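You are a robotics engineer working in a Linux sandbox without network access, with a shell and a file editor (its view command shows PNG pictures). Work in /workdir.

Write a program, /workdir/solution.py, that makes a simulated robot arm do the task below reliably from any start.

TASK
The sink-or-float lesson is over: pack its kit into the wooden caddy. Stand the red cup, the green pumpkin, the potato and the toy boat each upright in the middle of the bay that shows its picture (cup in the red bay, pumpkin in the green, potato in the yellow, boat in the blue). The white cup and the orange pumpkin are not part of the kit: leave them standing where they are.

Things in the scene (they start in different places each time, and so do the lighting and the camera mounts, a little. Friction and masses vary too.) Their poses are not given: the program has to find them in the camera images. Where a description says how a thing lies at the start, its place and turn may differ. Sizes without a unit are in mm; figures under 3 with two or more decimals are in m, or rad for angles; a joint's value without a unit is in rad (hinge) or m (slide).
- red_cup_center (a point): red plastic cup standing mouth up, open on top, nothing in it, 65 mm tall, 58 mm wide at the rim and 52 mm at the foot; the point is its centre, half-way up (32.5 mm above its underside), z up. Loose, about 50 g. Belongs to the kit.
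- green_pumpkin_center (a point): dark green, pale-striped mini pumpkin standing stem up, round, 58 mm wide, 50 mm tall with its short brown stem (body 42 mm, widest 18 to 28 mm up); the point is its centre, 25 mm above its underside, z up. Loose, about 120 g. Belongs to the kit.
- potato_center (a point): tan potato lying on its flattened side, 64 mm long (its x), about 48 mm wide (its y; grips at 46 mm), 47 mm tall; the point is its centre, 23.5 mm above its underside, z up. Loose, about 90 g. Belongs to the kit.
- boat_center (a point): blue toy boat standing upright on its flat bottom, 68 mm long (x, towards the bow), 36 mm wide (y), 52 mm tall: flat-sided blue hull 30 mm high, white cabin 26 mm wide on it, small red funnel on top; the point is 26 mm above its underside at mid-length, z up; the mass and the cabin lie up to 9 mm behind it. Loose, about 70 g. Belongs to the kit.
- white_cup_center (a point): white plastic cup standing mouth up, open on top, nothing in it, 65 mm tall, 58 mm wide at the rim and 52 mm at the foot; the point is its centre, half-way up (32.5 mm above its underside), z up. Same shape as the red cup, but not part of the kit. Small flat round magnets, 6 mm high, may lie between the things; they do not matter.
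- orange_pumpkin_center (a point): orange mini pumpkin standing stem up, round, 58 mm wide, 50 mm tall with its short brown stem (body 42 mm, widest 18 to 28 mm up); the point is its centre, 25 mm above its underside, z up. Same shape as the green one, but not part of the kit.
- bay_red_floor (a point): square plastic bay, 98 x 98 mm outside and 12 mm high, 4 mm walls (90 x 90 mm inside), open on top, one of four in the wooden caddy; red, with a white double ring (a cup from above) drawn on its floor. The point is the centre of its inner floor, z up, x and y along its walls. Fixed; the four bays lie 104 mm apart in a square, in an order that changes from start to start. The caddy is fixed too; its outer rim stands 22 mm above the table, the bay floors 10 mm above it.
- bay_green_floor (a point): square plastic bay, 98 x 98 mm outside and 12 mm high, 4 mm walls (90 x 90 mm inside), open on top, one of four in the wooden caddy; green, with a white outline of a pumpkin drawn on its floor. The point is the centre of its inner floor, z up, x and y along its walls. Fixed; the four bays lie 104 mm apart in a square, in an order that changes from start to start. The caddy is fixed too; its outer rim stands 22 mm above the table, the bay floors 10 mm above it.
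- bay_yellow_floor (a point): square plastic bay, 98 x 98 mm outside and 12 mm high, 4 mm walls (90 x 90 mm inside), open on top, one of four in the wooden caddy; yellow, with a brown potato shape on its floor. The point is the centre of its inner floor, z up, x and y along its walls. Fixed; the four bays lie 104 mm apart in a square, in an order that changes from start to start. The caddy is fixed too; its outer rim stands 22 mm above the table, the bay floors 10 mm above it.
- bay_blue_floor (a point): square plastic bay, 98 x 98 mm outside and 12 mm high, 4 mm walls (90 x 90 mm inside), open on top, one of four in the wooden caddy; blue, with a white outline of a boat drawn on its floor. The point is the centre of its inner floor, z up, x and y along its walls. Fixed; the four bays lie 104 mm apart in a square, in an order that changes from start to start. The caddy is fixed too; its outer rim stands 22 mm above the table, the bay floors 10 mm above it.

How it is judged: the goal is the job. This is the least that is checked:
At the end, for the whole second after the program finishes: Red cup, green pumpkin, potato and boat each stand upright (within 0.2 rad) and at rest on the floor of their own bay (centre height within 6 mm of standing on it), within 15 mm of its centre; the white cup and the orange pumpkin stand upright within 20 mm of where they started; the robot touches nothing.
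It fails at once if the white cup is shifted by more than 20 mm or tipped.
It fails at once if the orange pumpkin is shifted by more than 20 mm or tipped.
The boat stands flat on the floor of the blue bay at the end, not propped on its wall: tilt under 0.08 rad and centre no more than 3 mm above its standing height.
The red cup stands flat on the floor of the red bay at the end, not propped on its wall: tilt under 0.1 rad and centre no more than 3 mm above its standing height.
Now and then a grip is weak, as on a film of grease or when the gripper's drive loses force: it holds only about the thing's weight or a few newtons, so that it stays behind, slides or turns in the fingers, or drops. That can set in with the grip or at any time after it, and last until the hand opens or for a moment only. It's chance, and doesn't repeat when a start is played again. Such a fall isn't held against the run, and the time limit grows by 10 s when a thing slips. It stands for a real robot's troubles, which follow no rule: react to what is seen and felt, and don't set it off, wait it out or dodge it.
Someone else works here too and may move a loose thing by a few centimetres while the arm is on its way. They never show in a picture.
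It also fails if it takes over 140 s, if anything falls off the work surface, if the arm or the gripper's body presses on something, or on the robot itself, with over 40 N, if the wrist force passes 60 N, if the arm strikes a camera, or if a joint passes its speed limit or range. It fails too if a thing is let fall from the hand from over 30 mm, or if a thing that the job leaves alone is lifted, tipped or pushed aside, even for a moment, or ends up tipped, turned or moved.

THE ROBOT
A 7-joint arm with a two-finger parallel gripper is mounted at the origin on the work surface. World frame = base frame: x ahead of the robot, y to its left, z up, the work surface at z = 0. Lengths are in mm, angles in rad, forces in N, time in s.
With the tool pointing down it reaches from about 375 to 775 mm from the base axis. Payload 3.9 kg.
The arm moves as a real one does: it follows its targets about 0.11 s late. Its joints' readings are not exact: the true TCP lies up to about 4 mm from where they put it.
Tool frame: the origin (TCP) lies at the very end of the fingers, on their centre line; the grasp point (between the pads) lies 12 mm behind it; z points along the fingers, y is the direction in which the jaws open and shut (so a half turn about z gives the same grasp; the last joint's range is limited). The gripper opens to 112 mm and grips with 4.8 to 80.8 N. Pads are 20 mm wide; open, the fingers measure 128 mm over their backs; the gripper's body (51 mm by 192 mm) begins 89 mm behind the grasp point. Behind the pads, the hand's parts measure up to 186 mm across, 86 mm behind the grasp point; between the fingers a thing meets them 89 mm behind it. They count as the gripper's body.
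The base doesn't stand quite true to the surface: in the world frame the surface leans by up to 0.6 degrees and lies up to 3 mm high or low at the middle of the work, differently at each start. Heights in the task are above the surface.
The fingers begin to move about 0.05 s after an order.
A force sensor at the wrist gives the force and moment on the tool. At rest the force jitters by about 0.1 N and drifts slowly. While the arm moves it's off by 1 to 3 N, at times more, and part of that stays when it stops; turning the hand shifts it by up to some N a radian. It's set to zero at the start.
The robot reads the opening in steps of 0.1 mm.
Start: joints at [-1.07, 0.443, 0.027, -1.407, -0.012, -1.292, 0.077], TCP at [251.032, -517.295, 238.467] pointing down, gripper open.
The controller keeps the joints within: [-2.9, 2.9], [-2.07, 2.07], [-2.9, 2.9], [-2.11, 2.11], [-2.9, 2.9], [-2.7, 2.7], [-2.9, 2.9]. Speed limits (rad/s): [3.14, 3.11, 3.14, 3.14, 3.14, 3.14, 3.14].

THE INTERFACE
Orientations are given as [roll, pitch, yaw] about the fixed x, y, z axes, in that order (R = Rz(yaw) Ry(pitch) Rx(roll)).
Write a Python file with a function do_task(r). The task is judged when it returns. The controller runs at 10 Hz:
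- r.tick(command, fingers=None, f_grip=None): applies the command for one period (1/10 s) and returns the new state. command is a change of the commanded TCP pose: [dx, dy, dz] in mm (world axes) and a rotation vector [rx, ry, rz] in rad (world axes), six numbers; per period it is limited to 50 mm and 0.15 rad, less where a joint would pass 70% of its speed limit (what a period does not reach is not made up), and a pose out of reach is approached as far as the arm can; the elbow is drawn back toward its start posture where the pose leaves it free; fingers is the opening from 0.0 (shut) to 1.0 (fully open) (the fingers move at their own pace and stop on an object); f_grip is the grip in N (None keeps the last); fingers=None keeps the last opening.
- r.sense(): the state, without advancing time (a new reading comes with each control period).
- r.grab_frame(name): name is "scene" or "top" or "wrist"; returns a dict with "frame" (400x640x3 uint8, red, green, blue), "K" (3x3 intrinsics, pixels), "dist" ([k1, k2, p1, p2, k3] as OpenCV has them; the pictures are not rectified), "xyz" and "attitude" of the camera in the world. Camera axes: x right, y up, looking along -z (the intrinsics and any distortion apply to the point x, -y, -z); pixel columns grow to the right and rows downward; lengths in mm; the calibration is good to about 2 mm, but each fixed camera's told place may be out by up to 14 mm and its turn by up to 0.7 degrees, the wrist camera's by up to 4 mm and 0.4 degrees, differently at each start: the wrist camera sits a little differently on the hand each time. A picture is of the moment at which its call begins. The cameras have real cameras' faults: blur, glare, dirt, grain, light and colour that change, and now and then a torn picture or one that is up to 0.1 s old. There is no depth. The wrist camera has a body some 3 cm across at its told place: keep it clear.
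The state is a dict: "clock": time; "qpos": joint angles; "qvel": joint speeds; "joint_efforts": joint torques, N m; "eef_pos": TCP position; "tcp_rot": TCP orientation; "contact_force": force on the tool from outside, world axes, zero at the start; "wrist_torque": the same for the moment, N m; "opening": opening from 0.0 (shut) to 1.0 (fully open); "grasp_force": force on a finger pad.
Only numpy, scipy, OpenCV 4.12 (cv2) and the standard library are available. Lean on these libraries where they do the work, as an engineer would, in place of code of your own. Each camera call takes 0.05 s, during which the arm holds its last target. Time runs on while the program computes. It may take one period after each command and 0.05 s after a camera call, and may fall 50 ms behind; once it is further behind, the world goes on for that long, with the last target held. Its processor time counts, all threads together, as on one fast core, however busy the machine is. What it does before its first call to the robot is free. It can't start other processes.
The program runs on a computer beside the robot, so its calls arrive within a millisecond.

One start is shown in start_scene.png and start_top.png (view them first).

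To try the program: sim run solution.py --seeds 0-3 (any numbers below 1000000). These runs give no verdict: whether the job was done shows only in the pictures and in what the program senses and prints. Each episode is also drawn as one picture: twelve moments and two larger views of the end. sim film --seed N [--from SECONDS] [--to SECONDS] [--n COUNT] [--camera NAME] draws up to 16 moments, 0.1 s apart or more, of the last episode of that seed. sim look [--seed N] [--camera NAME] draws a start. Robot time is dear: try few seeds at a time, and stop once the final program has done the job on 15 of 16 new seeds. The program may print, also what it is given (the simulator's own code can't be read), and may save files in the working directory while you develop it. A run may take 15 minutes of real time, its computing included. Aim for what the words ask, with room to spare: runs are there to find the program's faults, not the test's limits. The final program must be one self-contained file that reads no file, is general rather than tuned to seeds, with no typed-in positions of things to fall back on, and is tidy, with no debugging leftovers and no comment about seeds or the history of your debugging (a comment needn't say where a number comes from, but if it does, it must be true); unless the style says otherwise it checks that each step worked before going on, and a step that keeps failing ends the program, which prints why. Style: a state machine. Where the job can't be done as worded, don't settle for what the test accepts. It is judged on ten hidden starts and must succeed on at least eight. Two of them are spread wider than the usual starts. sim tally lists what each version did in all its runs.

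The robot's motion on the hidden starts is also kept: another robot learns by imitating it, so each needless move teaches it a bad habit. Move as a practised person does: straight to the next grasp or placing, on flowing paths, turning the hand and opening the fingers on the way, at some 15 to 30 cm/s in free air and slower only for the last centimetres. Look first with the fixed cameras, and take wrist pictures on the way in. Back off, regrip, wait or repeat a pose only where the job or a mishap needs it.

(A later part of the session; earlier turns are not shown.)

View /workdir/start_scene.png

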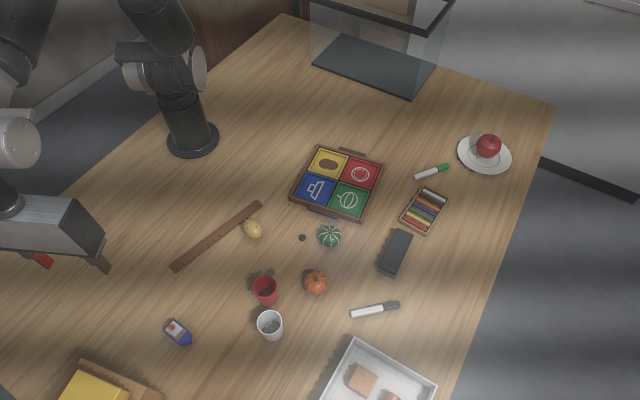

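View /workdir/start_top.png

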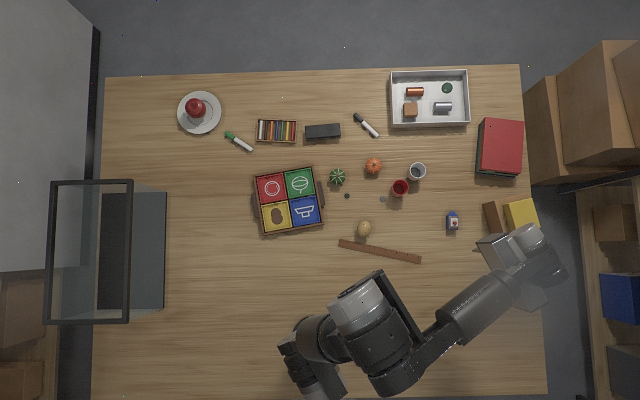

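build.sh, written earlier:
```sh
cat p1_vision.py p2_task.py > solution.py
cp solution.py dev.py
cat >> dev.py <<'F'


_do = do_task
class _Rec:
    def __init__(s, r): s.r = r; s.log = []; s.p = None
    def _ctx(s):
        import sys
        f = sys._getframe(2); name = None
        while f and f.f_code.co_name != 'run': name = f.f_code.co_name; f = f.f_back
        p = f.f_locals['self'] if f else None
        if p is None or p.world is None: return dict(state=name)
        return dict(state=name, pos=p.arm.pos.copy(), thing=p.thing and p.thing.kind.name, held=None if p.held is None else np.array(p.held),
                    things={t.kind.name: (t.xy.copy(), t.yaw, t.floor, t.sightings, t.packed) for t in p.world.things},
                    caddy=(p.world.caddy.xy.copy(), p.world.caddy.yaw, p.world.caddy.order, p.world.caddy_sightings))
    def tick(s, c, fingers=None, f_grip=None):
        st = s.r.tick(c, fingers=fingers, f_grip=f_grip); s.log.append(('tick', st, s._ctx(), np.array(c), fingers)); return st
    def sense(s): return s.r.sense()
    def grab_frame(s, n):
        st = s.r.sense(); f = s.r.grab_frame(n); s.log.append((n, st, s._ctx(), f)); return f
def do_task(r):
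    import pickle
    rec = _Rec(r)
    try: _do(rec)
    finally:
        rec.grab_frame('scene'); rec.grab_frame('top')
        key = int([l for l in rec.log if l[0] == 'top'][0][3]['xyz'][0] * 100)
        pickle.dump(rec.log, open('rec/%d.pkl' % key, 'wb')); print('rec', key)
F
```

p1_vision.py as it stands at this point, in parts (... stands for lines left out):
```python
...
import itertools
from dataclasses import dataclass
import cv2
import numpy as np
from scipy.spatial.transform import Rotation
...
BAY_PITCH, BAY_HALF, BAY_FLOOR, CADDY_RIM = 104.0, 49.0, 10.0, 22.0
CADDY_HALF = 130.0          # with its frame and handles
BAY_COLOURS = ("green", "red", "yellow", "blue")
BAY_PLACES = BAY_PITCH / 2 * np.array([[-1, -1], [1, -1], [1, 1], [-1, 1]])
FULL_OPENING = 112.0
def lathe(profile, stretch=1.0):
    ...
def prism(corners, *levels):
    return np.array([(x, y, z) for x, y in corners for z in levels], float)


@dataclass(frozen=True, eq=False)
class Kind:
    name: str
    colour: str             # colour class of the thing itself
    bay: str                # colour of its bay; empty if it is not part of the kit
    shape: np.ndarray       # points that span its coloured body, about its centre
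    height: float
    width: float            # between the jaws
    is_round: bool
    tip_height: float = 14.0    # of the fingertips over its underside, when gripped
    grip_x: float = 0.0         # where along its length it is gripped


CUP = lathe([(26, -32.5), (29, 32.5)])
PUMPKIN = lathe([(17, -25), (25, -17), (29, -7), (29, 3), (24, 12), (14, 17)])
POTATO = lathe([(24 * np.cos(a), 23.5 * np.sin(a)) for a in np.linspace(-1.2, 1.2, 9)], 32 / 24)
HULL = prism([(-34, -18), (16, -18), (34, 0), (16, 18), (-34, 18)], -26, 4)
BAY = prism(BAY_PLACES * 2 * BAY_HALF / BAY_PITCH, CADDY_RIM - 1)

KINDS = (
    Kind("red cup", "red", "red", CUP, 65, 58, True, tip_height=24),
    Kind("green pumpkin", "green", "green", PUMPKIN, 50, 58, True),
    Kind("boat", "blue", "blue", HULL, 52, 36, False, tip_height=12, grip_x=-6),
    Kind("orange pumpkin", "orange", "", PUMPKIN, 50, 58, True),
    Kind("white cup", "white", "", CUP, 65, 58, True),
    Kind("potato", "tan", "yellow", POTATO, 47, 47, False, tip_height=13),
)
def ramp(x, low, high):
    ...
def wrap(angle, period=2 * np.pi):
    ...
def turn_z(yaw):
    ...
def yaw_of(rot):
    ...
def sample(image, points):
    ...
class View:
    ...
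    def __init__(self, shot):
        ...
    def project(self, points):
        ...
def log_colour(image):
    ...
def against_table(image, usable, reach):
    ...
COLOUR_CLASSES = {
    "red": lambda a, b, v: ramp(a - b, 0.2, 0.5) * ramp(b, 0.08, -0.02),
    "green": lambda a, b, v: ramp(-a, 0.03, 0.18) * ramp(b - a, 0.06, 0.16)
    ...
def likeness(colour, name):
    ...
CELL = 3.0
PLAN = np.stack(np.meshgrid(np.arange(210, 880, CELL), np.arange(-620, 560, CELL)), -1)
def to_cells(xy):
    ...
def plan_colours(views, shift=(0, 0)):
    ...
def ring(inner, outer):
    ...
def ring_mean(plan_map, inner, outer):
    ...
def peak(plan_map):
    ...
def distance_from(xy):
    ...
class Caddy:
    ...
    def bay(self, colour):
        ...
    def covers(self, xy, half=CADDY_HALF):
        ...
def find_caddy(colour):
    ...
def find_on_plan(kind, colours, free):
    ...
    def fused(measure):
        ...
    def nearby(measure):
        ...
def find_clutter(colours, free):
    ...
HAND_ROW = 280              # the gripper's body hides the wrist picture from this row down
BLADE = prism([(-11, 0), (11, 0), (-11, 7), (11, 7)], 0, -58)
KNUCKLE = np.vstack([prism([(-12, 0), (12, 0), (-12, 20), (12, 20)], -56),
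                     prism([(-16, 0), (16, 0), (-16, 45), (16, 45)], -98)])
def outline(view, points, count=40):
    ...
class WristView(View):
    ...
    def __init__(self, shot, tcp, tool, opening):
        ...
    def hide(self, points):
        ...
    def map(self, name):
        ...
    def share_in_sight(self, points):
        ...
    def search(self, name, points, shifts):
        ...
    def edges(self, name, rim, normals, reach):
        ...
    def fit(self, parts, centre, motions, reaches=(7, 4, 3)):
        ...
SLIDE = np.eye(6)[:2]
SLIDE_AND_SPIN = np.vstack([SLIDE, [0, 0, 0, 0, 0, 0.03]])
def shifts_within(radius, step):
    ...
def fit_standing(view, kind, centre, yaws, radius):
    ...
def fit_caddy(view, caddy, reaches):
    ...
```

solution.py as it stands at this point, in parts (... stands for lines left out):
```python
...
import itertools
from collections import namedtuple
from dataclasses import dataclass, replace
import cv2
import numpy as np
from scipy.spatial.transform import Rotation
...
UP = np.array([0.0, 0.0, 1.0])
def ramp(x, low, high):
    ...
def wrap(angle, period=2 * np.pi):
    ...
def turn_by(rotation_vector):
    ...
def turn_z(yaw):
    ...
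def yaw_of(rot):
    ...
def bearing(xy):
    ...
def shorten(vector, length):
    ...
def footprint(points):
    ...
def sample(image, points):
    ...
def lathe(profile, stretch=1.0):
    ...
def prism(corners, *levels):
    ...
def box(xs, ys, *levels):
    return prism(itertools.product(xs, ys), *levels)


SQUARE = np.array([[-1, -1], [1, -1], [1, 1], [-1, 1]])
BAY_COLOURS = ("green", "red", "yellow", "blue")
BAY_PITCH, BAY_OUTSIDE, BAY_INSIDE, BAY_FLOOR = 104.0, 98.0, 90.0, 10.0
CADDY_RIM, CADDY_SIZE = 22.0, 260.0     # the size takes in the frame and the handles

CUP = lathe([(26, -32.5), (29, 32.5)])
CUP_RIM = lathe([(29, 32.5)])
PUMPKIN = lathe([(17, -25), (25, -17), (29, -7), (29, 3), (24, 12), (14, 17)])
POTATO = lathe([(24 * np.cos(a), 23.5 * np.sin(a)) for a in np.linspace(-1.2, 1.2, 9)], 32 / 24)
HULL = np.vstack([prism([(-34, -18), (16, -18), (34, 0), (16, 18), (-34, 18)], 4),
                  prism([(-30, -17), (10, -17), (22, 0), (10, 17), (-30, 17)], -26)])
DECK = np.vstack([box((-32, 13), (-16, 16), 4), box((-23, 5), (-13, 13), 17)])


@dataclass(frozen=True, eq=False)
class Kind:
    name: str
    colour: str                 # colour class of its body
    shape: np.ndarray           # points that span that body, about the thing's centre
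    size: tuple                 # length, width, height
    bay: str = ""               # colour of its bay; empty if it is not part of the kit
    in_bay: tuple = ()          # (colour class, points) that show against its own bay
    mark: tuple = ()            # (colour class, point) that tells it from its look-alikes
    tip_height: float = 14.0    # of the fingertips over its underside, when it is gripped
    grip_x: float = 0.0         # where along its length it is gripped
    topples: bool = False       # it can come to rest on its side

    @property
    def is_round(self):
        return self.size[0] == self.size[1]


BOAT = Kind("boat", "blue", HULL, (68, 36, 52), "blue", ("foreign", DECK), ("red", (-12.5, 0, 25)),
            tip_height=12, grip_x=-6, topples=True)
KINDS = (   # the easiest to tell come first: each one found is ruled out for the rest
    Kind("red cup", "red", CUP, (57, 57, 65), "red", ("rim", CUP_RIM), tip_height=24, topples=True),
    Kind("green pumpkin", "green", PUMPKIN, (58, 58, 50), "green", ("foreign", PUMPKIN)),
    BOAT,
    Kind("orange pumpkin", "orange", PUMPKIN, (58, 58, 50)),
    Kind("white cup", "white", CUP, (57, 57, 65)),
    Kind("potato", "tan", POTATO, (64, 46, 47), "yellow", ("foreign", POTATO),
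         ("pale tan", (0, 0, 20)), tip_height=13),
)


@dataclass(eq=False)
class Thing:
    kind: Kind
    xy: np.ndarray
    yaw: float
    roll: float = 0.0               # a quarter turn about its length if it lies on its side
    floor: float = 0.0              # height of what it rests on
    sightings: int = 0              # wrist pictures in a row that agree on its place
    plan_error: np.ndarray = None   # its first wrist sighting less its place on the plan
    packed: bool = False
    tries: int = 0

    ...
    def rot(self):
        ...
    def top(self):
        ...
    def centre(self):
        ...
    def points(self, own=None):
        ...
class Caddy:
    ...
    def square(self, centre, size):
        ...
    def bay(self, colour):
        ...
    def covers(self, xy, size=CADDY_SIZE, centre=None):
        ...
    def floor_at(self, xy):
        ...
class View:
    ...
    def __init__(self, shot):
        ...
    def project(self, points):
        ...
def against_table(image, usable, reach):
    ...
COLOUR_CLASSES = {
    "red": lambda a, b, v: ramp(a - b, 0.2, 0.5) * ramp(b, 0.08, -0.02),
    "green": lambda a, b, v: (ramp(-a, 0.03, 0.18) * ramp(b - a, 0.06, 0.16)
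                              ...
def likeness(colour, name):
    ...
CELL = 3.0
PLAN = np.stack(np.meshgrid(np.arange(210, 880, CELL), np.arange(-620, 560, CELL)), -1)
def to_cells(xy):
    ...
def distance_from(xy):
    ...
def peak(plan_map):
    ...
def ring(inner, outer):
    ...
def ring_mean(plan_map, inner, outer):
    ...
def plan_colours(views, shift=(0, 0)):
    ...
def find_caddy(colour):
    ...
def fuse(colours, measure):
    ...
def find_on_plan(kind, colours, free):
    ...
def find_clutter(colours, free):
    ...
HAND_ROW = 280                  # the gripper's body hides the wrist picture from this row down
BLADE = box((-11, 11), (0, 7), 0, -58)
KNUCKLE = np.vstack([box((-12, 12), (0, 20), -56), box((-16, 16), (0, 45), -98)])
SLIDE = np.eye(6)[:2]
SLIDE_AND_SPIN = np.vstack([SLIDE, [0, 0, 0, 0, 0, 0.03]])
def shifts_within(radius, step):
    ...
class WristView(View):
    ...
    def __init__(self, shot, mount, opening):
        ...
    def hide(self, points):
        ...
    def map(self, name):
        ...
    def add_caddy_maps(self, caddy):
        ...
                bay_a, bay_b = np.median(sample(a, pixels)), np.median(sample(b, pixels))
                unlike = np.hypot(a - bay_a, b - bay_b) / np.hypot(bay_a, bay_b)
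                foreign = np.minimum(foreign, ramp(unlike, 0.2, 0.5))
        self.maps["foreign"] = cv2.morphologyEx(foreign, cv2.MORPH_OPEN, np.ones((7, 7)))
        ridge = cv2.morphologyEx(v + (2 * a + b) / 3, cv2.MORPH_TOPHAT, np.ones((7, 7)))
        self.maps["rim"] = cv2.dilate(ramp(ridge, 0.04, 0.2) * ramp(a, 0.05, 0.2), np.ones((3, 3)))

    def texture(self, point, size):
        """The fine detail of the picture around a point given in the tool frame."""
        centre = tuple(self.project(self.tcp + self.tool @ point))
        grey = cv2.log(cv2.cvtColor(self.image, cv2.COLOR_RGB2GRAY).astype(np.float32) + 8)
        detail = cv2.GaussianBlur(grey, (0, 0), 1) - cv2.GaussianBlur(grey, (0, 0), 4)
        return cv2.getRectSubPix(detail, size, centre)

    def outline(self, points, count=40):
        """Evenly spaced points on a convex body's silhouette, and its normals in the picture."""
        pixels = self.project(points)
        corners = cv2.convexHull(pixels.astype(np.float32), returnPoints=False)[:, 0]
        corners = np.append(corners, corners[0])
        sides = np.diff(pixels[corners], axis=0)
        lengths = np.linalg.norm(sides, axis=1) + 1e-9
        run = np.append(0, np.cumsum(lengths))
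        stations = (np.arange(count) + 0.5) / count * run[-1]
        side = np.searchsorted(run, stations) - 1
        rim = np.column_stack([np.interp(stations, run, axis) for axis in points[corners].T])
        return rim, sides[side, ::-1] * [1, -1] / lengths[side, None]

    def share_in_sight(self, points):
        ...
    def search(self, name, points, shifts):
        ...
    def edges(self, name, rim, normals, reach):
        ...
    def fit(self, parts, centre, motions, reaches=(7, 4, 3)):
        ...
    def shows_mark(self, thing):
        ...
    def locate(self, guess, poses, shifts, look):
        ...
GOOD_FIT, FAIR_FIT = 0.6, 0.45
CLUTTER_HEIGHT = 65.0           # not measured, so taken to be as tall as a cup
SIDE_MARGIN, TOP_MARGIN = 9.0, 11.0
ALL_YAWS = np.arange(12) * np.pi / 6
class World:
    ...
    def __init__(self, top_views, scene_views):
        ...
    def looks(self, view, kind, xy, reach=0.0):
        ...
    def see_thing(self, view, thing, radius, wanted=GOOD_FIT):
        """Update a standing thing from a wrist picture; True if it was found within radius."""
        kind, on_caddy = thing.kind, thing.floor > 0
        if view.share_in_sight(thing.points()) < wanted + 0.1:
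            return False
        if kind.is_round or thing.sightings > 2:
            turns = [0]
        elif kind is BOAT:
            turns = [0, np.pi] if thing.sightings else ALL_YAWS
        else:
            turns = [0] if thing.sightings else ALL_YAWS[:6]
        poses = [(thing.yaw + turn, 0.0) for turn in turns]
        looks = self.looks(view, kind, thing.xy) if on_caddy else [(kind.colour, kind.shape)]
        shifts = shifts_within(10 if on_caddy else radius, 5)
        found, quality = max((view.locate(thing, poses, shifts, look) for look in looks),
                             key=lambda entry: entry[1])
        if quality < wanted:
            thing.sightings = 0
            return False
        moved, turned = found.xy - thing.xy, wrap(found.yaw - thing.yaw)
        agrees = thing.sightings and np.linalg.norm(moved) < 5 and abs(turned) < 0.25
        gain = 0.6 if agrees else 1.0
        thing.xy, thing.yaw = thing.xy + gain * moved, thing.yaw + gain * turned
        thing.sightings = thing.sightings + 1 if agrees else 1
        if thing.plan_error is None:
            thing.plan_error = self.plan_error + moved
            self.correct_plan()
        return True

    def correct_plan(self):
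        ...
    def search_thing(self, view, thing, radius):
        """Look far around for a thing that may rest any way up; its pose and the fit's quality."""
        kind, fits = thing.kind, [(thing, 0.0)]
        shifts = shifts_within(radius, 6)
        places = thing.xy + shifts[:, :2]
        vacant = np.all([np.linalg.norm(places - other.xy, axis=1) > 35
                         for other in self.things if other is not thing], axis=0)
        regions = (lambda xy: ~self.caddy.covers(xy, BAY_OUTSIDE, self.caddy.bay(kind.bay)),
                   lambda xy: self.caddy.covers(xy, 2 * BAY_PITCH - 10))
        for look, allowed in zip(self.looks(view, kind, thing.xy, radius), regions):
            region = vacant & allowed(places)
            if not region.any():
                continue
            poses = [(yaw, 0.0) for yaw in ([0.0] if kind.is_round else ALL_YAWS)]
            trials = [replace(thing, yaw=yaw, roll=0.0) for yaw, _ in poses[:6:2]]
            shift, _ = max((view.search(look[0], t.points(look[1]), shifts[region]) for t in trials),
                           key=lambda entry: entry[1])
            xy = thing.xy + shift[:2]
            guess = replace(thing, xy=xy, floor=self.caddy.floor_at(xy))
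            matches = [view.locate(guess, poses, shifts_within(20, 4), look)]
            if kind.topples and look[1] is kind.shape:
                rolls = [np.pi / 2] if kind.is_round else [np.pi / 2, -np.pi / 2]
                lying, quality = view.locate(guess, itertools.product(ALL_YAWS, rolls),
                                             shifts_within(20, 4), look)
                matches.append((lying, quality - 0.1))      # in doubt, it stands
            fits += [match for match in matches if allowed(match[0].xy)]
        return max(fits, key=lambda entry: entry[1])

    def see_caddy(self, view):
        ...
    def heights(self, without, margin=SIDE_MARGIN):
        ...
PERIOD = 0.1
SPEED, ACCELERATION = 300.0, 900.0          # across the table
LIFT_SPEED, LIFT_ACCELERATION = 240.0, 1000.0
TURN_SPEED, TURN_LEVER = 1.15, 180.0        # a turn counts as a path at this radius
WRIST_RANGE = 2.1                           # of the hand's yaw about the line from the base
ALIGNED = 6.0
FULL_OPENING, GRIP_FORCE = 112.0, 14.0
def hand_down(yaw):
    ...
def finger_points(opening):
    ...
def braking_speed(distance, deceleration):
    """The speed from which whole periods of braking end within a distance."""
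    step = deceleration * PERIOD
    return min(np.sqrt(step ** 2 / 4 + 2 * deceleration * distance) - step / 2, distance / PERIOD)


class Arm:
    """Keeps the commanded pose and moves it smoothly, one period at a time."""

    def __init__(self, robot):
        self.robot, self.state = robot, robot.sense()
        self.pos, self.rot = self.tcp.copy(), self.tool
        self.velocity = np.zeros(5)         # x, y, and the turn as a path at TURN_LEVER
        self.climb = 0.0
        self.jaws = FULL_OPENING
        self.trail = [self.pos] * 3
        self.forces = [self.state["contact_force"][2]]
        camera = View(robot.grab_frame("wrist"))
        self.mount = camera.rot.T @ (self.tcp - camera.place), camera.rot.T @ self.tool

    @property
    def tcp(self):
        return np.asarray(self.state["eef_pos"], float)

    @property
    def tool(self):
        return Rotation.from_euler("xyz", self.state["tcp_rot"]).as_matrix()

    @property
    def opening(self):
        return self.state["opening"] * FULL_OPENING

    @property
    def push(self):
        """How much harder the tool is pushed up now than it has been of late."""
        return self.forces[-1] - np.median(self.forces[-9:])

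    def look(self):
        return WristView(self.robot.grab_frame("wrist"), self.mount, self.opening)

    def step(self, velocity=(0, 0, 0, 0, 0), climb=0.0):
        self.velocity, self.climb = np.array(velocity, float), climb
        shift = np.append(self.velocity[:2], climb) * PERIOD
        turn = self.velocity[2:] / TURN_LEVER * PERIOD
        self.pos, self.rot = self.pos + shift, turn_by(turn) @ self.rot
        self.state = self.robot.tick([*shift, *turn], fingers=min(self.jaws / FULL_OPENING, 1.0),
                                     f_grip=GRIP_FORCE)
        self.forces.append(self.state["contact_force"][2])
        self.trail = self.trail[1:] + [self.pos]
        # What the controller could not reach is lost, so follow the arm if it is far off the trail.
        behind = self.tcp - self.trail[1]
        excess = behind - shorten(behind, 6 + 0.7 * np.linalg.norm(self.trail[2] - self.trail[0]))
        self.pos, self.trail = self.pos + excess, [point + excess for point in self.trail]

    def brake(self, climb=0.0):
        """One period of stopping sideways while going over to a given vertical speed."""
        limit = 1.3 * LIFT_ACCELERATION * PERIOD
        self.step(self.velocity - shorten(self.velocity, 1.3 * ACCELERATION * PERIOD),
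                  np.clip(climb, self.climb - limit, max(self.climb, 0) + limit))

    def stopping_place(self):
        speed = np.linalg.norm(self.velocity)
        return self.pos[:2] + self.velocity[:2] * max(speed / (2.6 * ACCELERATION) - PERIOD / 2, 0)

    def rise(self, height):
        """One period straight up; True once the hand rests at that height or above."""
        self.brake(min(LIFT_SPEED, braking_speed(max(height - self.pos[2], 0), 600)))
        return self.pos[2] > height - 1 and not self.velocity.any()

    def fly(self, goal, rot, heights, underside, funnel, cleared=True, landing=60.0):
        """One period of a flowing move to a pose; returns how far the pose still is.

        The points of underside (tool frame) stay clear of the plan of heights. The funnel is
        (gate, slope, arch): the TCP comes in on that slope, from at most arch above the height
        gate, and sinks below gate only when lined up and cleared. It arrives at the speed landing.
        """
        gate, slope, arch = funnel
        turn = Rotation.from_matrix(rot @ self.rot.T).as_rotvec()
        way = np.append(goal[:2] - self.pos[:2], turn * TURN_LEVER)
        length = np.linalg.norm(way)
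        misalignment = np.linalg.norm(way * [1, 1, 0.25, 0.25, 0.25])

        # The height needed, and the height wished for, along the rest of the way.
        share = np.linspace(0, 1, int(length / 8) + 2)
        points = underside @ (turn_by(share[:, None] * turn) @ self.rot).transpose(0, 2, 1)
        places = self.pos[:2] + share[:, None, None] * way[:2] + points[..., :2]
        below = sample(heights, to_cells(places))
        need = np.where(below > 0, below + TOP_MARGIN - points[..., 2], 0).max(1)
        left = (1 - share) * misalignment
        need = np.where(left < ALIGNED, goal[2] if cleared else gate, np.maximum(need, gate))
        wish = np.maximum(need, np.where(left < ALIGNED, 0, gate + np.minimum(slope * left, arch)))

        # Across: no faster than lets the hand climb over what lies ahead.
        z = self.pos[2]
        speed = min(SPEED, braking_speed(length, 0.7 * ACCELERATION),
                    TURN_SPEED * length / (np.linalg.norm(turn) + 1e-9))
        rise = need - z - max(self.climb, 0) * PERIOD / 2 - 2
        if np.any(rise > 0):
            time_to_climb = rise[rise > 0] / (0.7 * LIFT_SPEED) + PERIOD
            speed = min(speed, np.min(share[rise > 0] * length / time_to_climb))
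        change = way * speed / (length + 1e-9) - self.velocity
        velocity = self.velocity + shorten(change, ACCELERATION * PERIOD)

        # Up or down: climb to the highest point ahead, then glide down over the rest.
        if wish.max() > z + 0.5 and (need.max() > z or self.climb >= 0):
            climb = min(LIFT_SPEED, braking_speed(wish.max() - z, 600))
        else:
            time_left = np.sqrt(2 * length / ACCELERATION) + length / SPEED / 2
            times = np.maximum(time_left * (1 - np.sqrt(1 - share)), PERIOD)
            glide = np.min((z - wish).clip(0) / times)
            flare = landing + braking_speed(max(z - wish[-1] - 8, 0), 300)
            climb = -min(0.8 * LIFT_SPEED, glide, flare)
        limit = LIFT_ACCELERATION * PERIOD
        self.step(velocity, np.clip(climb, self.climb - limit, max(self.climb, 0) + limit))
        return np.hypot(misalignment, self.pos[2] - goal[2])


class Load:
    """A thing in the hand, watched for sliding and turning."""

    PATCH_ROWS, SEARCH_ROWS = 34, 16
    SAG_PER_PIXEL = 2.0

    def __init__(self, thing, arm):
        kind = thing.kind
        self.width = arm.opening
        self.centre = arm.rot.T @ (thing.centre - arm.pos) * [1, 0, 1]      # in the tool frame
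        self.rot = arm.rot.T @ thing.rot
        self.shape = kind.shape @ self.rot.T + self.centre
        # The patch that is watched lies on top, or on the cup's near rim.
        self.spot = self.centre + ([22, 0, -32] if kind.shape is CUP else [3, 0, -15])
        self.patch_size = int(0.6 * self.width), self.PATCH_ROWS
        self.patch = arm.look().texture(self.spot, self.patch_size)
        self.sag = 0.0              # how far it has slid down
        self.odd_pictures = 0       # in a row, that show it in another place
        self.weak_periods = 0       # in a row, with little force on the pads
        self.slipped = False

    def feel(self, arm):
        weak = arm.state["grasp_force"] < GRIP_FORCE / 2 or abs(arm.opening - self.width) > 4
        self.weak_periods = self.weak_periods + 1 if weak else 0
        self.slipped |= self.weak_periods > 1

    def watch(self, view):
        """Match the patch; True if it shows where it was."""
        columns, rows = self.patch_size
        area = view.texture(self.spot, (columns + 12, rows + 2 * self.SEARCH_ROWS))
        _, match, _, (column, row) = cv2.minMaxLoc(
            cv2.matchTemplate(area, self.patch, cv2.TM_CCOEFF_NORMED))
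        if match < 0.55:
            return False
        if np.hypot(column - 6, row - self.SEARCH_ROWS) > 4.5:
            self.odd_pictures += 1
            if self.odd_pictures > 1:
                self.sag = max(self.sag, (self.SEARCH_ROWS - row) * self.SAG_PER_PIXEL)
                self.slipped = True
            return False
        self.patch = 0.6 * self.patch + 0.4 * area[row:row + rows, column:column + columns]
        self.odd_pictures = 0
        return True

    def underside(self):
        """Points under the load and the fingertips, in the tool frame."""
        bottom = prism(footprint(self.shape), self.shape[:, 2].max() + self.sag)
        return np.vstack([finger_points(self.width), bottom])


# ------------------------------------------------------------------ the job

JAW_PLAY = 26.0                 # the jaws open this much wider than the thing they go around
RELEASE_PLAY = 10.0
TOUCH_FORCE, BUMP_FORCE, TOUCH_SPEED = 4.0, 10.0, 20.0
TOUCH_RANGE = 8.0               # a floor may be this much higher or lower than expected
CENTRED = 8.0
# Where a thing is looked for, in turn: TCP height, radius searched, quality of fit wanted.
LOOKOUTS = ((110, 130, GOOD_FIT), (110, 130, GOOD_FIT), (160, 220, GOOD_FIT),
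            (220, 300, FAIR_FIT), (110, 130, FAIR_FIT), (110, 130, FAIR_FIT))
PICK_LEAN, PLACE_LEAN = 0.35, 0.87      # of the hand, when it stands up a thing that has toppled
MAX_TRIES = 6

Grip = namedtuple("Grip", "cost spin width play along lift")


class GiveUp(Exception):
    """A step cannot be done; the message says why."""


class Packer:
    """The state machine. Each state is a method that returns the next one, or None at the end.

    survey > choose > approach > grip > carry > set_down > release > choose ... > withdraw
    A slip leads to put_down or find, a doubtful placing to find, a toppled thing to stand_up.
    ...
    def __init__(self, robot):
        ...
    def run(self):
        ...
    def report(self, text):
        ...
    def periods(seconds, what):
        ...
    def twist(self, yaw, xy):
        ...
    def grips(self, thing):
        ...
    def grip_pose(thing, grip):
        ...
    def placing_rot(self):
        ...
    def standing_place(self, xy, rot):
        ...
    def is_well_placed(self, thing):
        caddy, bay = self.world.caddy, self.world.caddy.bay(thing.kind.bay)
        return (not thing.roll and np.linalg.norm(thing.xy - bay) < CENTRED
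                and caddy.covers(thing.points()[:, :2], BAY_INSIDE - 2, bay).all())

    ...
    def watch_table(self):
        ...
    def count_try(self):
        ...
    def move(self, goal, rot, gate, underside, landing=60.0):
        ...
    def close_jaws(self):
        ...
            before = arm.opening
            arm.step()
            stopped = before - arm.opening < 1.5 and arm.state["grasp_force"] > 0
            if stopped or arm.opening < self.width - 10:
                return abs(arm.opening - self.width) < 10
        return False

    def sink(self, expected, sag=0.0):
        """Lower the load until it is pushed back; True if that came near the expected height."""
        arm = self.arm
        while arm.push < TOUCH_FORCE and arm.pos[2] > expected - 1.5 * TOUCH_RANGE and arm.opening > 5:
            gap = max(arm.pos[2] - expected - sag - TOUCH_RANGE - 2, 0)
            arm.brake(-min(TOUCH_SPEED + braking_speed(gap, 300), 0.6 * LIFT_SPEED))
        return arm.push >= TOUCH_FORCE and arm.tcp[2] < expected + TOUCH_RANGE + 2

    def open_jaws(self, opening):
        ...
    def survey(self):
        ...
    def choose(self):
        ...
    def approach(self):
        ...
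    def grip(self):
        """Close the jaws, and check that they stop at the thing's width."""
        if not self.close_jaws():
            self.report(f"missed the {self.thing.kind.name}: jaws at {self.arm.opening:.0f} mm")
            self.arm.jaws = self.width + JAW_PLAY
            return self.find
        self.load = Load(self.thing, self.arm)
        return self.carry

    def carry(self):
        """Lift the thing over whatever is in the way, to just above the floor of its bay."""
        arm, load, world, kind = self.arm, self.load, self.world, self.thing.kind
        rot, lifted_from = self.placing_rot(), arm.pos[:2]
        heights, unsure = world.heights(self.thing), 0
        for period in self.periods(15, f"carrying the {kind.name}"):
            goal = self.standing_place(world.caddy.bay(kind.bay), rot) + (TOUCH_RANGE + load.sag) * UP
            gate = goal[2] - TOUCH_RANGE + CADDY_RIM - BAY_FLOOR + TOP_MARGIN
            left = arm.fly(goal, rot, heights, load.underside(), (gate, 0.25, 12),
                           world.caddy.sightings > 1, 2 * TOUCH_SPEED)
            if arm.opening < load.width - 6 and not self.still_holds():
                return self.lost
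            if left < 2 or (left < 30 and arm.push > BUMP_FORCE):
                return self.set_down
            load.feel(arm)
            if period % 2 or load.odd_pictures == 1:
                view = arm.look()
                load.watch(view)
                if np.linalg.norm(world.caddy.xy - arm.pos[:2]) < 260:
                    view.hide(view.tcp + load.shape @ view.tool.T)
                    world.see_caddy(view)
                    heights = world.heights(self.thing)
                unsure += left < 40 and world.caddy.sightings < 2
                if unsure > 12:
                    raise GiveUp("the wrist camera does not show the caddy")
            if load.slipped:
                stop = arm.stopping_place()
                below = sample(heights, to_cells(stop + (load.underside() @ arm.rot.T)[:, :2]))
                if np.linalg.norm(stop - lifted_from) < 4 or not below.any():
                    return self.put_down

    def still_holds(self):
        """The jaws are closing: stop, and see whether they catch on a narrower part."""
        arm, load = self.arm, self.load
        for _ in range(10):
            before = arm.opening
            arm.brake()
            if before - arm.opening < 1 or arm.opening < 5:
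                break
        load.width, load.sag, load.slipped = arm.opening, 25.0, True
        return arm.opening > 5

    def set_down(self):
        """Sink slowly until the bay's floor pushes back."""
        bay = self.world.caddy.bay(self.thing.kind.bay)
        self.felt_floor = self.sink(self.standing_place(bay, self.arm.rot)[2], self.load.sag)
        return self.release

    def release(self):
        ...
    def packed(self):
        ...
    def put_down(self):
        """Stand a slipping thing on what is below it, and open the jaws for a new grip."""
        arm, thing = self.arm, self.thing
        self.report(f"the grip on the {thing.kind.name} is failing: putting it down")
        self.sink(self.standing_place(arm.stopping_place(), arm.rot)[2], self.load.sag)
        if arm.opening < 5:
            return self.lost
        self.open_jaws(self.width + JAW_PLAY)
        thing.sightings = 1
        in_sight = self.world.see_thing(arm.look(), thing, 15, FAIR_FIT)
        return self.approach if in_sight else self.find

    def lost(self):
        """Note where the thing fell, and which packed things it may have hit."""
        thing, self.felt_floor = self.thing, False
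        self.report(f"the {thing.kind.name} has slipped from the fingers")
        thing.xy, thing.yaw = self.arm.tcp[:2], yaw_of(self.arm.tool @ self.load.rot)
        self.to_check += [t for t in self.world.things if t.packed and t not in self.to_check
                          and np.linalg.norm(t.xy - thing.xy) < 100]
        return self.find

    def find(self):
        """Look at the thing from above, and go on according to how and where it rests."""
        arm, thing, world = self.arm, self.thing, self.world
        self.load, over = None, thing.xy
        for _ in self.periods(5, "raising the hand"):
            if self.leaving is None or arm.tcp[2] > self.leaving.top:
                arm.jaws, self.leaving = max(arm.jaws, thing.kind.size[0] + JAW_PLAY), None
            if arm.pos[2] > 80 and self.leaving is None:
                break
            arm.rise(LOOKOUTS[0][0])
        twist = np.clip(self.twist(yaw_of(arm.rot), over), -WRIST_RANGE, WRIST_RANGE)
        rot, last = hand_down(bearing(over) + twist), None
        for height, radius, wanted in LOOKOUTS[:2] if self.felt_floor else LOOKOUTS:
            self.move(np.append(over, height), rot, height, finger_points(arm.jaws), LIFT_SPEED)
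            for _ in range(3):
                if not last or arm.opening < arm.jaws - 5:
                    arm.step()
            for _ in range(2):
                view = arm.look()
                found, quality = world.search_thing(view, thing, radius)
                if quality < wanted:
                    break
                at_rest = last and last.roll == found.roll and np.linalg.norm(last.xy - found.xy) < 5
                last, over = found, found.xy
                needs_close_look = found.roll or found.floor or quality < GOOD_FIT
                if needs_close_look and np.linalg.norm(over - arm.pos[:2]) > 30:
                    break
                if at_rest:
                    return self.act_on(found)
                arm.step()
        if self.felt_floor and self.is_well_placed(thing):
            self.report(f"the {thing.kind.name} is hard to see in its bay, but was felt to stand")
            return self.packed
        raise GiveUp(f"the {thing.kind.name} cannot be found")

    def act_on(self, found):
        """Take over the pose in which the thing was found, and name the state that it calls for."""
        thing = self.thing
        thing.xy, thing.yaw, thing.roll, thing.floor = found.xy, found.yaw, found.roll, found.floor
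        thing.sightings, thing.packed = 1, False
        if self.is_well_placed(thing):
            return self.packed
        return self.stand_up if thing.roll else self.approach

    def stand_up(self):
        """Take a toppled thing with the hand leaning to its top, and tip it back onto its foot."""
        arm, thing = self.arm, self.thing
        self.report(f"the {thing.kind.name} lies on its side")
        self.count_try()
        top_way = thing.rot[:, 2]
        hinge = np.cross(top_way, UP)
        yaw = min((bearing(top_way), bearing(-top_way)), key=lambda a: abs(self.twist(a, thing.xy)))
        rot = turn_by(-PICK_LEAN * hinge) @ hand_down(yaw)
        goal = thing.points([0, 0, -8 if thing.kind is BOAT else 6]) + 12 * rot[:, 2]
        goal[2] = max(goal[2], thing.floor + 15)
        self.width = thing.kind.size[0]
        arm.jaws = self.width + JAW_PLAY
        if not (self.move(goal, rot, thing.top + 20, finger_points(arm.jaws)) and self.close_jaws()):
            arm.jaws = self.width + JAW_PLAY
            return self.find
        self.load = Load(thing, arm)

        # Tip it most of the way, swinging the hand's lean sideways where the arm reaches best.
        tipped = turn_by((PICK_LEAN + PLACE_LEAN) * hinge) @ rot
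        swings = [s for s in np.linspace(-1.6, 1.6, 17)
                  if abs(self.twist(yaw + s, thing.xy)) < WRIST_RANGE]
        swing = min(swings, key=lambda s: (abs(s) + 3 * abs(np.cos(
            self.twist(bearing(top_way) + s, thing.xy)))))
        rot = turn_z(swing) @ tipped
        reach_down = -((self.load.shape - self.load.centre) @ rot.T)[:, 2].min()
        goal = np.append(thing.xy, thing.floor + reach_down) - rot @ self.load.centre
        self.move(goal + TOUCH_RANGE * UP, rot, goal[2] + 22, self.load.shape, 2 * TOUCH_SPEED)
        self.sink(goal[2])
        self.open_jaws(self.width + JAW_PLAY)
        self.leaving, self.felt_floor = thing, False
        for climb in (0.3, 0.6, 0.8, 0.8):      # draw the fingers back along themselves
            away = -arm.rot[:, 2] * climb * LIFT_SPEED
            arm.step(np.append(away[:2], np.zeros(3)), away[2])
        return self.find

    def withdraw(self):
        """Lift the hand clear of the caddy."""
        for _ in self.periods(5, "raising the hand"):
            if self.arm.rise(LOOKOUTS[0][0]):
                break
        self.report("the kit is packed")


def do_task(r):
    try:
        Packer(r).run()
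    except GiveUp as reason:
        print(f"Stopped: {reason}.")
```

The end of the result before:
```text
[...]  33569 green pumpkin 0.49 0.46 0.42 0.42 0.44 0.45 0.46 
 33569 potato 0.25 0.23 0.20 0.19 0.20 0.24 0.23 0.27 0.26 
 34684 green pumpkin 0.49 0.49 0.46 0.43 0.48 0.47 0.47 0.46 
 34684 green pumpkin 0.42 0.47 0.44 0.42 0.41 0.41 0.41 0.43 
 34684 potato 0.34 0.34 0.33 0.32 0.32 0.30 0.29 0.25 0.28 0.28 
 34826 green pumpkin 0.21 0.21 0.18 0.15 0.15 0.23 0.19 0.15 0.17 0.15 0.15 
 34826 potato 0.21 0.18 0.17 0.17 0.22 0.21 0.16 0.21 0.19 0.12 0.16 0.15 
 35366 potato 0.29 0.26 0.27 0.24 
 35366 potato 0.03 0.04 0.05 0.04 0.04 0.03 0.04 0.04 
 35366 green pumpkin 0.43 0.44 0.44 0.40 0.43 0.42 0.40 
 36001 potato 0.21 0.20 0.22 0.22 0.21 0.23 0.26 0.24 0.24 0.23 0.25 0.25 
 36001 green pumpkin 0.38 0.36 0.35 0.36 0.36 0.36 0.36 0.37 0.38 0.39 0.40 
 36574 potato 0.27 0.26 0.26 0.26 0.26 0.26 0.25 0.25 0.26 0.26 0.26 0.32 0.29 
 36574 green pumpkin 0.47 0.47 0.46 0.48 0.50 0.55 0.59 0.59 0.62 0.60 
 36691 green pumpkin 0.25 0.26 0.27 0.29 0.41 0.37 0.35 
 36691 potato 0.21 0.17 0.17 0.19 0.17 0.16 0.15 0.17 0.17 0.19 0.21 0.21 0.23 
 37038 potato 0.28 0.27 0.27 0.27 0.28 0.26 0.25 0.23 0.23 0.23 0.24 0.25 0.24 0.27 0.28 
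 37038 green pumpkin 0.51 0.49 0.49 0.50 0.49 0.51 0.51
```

```bash
cd /workdir; python3 - <<'E'
s=open('solution.py').read()
def R(a,b):
    global s
    assert s.count(a)==1,a
    s=s.replace(a,b)
def B(a,b,new):
    global s
    i=s.index(a); j=s.index(b,i); s=s[:i]+new+s[j:]
R("HULL = np.vstack(","# The hull's foot is drawn in: low down it mirrors the table and does not show blue.\nHULL = np.vstack(")
R("    topples: bool = False       # it can come to rest on its side\n","    rolls: bool = False         # a fall may leave it upside down, rather than on its side\n")
R("tip_height=12, grip_x=-6, topples=True)","tip_height=12, grip_x=-6)")
R("tip_height=24, topples=True)","tip_height=24)")
R('''"green", ("foreign", PUMPKIN)),''','''"green", ("foreign", PUMPKIN), rolls=True),''')
R('''(0, 0, 20)), tip_height=13),''','''(0, 0, 20)), tip_height=13, rolls=True),''')
R("# a quarter turn about its length if it lies on its side","# about its length: 0 if it is upright")
R('''    packed: bool = False
    tries: int = 0
''','''    first_seen_at: np.ndarray = None
    detail: float = None            # how strongly its top was patterned when first gripped
    fell: bool = False              # and has not been gripped upright since
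    packed: bool = False
    tries: int = 0
''')
R("            thing.plan_error = self.plan_error + moved\n","            thing.plan_error, thing.first_seen_at = self.plan_error + moved, thing.xy\n")
B("    def texture(self","    def outline(",'''    def brightness_at(self, point, size):
        """A patch of log brightness around a point given in the tool frame."""
        centre = tuple(self.project(self.tcp + self.tool @ point))
        grey = cv2.getRectSubPix(cv2.cvtColor(self.image, cv2.COLOR_RGB2GRAY), size, centre)
        return cv2.GaussianBlur(cv2.log(grey.astype(np.float32) + 8), (0, 0), 1)

    def texture(self, point, size):
        """Such a patch with the shading taken out."""
        patch = self.brightness_at(point, (size[0] + 24, size[1] + 24))
        return (patch - cv2.GaussianBlur(patch, (0, 0), 4))[12:-12, 12:-12]

    def detail(self, point):
        """How strongly small dark marks (eyes, gaps between stripes) show around a point."""
        marks = cv2.morphologyEx(self.brightness_at(point, (40, 48)), cv2.MORPH_BLACKHAT,
                                 np.ones((7, 7)))
        return np.percentile(marks, 99.5) - np.median(marks)

''')
R('''        regions = (lambda xy: ~self.caddy.covers(xy, BAY_OUTSIDE, self.caddy.bay(kind.bay)),
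                   lambda xy: self.caddy.covers(xy, 2 * BAY_PITCH - 10))
''','''        caddy, bay = self.caddy, self.caddy.bay(kind.bay)
        regions = (lambda xy: ~caddy.covers(xy, BAY_OUTSIDE, bay),
                   lambda xy: (caddy.covers(xy, 2 * BAY_PITCH - 10) if kind.colour == "tan"
                               else caddy.covers(xy, BAY_PITCH + 10, bay)))
''')
R("floor=self.caddy.floor_at(xy))\n            matches","floor=caddy.floor_at(xy))\n            matches")
R("if kind.topples and look[1] is kind.shape:","if not kind.rolls and look[0] == kind.colour:")
R('''        self.patch = arm.look().texture(self.spot, self.patch_size)
''','''        view = arm.look()
        self.patch = view.texture(self.spot, self.patch_size)
        self.detail = view.detail(self.centre + [2, 0, -10])
        self.lifted_from = self.held_at = arm.tcp
''')
R('''        weak = arm.state["grasp_force"] < GRIP_FORCE / 2 or abs(arm.opening - self.width) > 4
        self.weak_periods = self.weak_periods + 1 if weak else 0
        self.slipped |= self.weak_periods > 1
''','''        """Note the force on the pads; True if they have lost hold of the load."""
        force = arm.state["grasp_force"]
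        self.weak_periods = self.weak_periods + 1 if force < GRIP_FORCE / 2 else 0
        self.slipped |= self.weak_periods > 1
        if force < 0.5 or arm.opening < self.width - 4:
            return True
        self.held_at = arm.tcp
        return False
''')
B("# Where a thing is looked for","MAX_TRIES = 6",'''CLEAR_HEIGHT = 110.0
# The views from which a thing is looked for, in turn: TCP height, how far the hand draws back so
# as not to hide it, the radius searched, and the quality of fit wanted.
LOOKOUTS = ((CLEAR_HEIGHT, 0, 130, GOOD_FIT), (130, 70, 130, GOOD_FIT), (130, 70, 130, GOOD_FIT),
            (180, 150, 260, GOOD_FIT), (130, 70, 130, FAIR_FIT), (CLEAR_HEIGHT, 30, 130, FAIR_FIT))
''')
R('''        return (not thing.roll and np.linalg''','''        may_be_upside_down = thing.fell and thing.kind.rolls
        return (not thing.roll and not may_be_upside_down and np.linalg''')
R('''np.linalg.norm(thing.xy - bay) < CENTRED
                and caddy''','''np.linalg.norm(thing.xy - bay) < CENTRED
                and caddy''')
R('''        self.load = Load(self.thing, self.arm)
        return self.carry
''','''        thing = self.thing
        self.load = Load(thing, self.arm)
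        if thing.detail is None:
            thing.detail = self.load.detail
        if thing.fell and thing.kind.rolls and self.load.detail < 0.4 * thing.detail:
            return self.turn_over
        thing.fell = False
        return self.carry
''')
R('''        """Close the jaws, and check that they stop at the thing's width."""''','''        """Close the jaws; check the thing's width and, after a fall, that its top is up."""''')
R('''        rot, lifted_from = self.placing_rot(), arm.pos[:2]
        heights, unsure = world.heights(self.thing), 0
''','''        rot, heights, unsure = self.placing_rot(), world.heights(self.thing), 0
''')
R("if arm.opening < load.width - 6 and not self.still_holds():","if load.feel(arm) and not self.still_holds():")
R("            load.feel(arm)\n            if period","            if period")
R("np.linalg.norm(stop - lifted_from) < 4","np.linalg.norm(stop - load.lifted_from[:2]) < 4")
B("    def still_holds(self)","    def set_down",'''    def still_holds(self):
        """Stop the hand until the jaws are at rest; True if they have caught the load again."""
        arm, load = self.arm, self.load
        for _ in range(10):
            before = arm.opening
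            arm.brake()
            if arm.opening < EMPTY or (before - arm.opening < 1 and arm.state["grasp_force"] > 0):
                break
        if arm.opening < load.width - 4:
            load.width, load.sag, load.slipped = arm.opening, 25.0, True
        return arm.opening > EMPTY

''')
R("RELEASE_PLAY = 10.0\n","RELEASE_PLAY = 10.0\nEMPTY = 5.0                     # jaws closer than this hold nothing\n")
R('''        while arm.push < TOUCH_FORCE and arm.pos[2] > expected - 1.5 * TOUCH_RANGE and arm.opening > 5:
            gap = max(arm.pos[2] - expected - sag - TOUCH_RANGE - 2, 0)
            arm.brake(-min(TOUCH_SPEED + braking_speed(gap, 300), 0.6 * LIFT_SPEED))
        return arm.push >= TOUCH_FORCE and arm.tcp[2] < expected + TOUCH_RANGE + 2
''','''        for _ in self.periods(8, f"lowering the {self.thing.kind.name}"):
            if arm.push > TOUCH_FORCE:
                return arm.tcp[2] < expected + TOUCH_RANGE + 2
            if arm.pos[2] < expected - 1.5 * TOUCH_RANGE:
                return False
            if self.load.feel(arm) and not self.still_holds():
                return False
            gap = max(arm.pos[2] - expected - self.load.sag - TOUCH_RANGE - 2, 0)
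            arm.brake(-min(TOUCH_SPEED + braking_speed(gap, 300), 0.6 * LIFT_SPEED))
''')
R("def sink(self, expected, sag=0.0):","def sink(self, expected):")
R('''self.arm.rot)[2], self.load.sag)
        return self.release''','''self.arm.rot)[2])
        return self.lost if self.arm.opening < EMPTY else self.release''')
R('''arm.rot)[2], self.load.sag)
        if arm.opening < 5:''','''arm.rot)[2])
        if arm.opening < EMPTY:''')
B("    def lost(self)","    def withdraw",'''    def lost(self):
        """Note where the thing fell, and which packed things it may have hit."""
        thing, load, self.felt_floor = self.thing, self.load, False
        self.report(f"the {thing.kind.name} has slipped from the fingers")
        thing.xy = (load.held_at[:2] + self.arm.tcp[:2]) / 2
        thing.yaw, thing.fell = yaw_of(self.arm.tool @ load.rot), True
        self.to_check += [t for t in self.world.things if t.packed and t not in self.to_check
                          and np.linalg.norm(t.xy - thing.xy) < 80]
        return self.find

    def find(self):
        """Look at the thing from above, and go on according to how and where it rests."""
        arm, thing = self.arm, self.thing
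        self.load = None
        for _ in self.periods(5, "raising the hand"):
            if self.leaving is None or arm.tcp[2] > self.leaving.top:
                arm.jaws, self.leaving = max(arm.jaws, self.width + JAW_PLAY), None
                if arm.pos[2] > 80:
                    break
            arm.rise(CLEAR_HEIGHT)
        twist = np.clip(self.twist(yaw_of(arm.rot), thing.xy), -WRIST_RANGE, WRIST_RANGE)
        rot, guess = hand_down(bearing(thing.xy) + twist), thing
        for height, back, radius, wanted in LOOKOUTS[:3] if self.felt_floor else LOOKOUTS:
            lookout = np.append(guess.xy, height) - back * rot[:, 0]
            lookout[:2] *= np.clip(np.linalg.norm(lookout[:2]), 380, 740) / np.linalg.norm(lookout[:2])
            self.move(lookout, rot, height, finger_points(arm.jaws), LIFT_SPEED)
            sightings = []
            for _ in range(4):
                arm.step()
                view = arm.look()
                found, quality = self.world.search_thing(view, guess, radius)
                if quality < wanted:
                    continue
                if (view.share_in_sight(found.points()) < 0.85
                        or np.linalg.norm(found.xy - view.place[:2]) > 0.45 * view.place[2]):
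                    guess = found       # worth a better view
                    break
                if any(s.roll == found.roll and np.linalg.norm(s.xy - found.xy) < 4 for s in sightings):
                    return self.act_on(found)
                sightings.append(found)
        if self.felt_floor and self.is_well_placed(thing):
            self.report(f"the {thing.kind.name} is hard to see in its bay: going by feel")
            return self.packed
        raise GiveUp(f"the {thing.kind.name} cannot be found")

    def act_on(self, found):
        """Take over the pose in which the thing was found, and name the state that it calls for."""
        thing = self.thing
        thing.xy, thing.yaw, thing.roll, thing.floor = found.xy, found.yaw, found.roll, found.floor
        thing.sightings, thing.packed = 1, False
        if self.is_well_placed(thing):
            return self.packed
        if thing.roll:
            self.report(f"the {thing.kind.name} lies on its side")
            self.count_try()
            return self.stand_up
        return self.approach

    def turn_over(self):
        """The thing in the jaws is upside down: leave it on the open table, to be stood up."""
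        arm, thing = self.arm, self.thing
        self.report(f"the {thing.kind.name} is upside down")
        if self.world.caddy.covers(thing.xy, CADDY_SIZE + 80):
            goal = self.standing_place(thing.first_seen_at, arm.rot)
            self.move(goal + TOUCH_RANGE * UP, arm.rot, goal[2] + 25, self.load.underside())
            self.sink(goal[2])
        self.open_jaws(self.width + JAW_PLAY)
        if thing.kind.is_round:
            thing.yaw = bearing(thing.xy)
        thing.roll = np.pi
        return self.stand_up

    def stand_up(self):
        """Give the thing a quarter turn to upright: grip it leaning one way, lean the other."""
        arm, thing, kind = self.arm, self.thing, self.thing.kind
        top_way = turn_z(thing.yaw) @ [0, -np.sign(thing.roll), 0]
        hinge = np.cross(top_way, UP)
        # A cup or a boat falls the last part by itself, so the hand need not lean as far.
        lean, tip = (0.75, np.pi / 2) if kind.rolls else (0.35, 1.22)
        now = self.twist(yaw_of(arm.rot), thing.xy)
        twists = [self.twist(bearing(way), thing.xy) for way in (top_way, -top_way)]
        twist = min((t for t in twists if abs(t) < WRIST_RANGE), key=lambda t: abs(t - now))
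        rot = turn_by(-lean * hinge) @ hand_down(bearing(thing.xy) + twist)
        goal = thing.points([0, 0, -8 if kind is BOAT else 0]) + 12 * rot[:, 2]
        goal[2] = max(goal[2], thing.floor + 15)
        self.width = kind.size[0]
        arm.jaws = self.width + JAW_PLAY
        if not (self.move(goal, rot, thing.top + 15, finger_points(arm.jaws)) and self.close_jaws()):
            self.report(f"missed the {kind.name}")
            arm.jaws = self.width + JAW_PLAY
            return self.find
        self.load = load = Load(thing, arm)

        # On the way, swing the lean round to the side, where the arm reaches best.
        outward = self.twist(bearing(top_way), thing.xy)
        swing = min((s for s in np.linspace(-1.6, 1.6, 17) if abs(twist + s) < WRIST_RANGE),
                    key=lambda s: abs(s) + 3 * abs(np.cos(outward + s)))
        rot = turn_z(swing) @ turn_by(tip * hinge) @ rot
        centre_height = thing.floor - ((load.shape - load.centre) @ rot.T)[:, 2].min()
        goal = np.append(thing.xy, centre_height) - rot @ load.centre
        self.move(goal + TOUCH_RANGE * UP, rot, goal[2] + 18, load.shape, 2 * TOUCH_SPEED)
        self.sink(goal[2])
        half_way = abs(thing.roll) > 2
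        self.open_jaws(self.width + JAW_PLAY)
        for speed in (70, 140, 190, 190):       # draw the fingers back along themselves
            away = -speed * arm.rot[:, 2]
            arm.step(np.append(away[:2], np.zeros(3)), away[2])
        if half_way:
            thing.roll = np.pi / 2
            return self.stand_up
        self.leaving, self.felt_floor = thing, False
        return self.find

''')
R("self.arm.rise(LOOKOUTS[0][0])","self.arm.rise(CLEAR_HEIGHT)")
R("A slip leads to put_down or find, a doubtful placing to find, a toppled thing to stand_up.","A slip leads to put_down or lost, any doubt to find, a thing not upright to stand_up.")
open('solution.py','w').write(s)
E
echo "{'red cup':260,'boat':200,'potato':300,'green pumpkin':110}" > drop.txt; bash build.sh; sim run devdrop.py --seeds 16-17
```

```text
seed 16: ran (14.8 s, 0.1 s of it while the program computed)
  peaks (forces smoothed over 0.04 s; joint_speed as a share of its limit): {'wrist_N': 19.56, 'joint_speed': 0.19}; upsets: ['red_cup was moved 20 mm at 1.5 s']
  printed:
       [forced drop green pumpkin [517.  29.  75.] ]
      5.9 s  the green pumpkin has slipped from the fingers
    Stopped: the green pumpkin cannot be found.
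    rec 33054
seed 17: ran (79.4 s, 0.15 s of it while the program computed)
  peaks (forces smoothed over 0.04 s; joint_speed as a share of its limit): {'wrist_N': 44.44, 'joint_speed': 0.42}
  printed:
       [forced drop red cup [544. -52.  83.] ]
      5.4 s  the red cup has slipped from the fingers
     10.0 s  the red cup stands in the red bay
       [forced drop potato [654. -25.  88.] ]
     14.4 s  the potato has slipped from the fingers
     19.2 s  the potato is upside down
     35.1 s  the potato is upside down
     53.3 s  the potato stands in the yellow bay
       [forced drop boat [557. 100.  99.] ]
     58.4 s  the boat has slipped from the fingers
     64.3 s  the boat stands in the blue bay
     68.3 s  the red cup is hard to see in its bay: going by feel
     68.3 s  the red cup stands in the red bay
       [forced drop green pumpkin [550.  73.  59.] ]
     73.5 s  the green pumpkin may have shifted: checking it from above
     77.1 s  the green pumpkin stands in the green bay
     77.8 s  the kit is packed
    rec 35366
seed 16 drawn, picture: /workdir/pics/film_37_16.png
seed 17 drawn, picture: /workdir/pics/film_37_17.png
2 run
```

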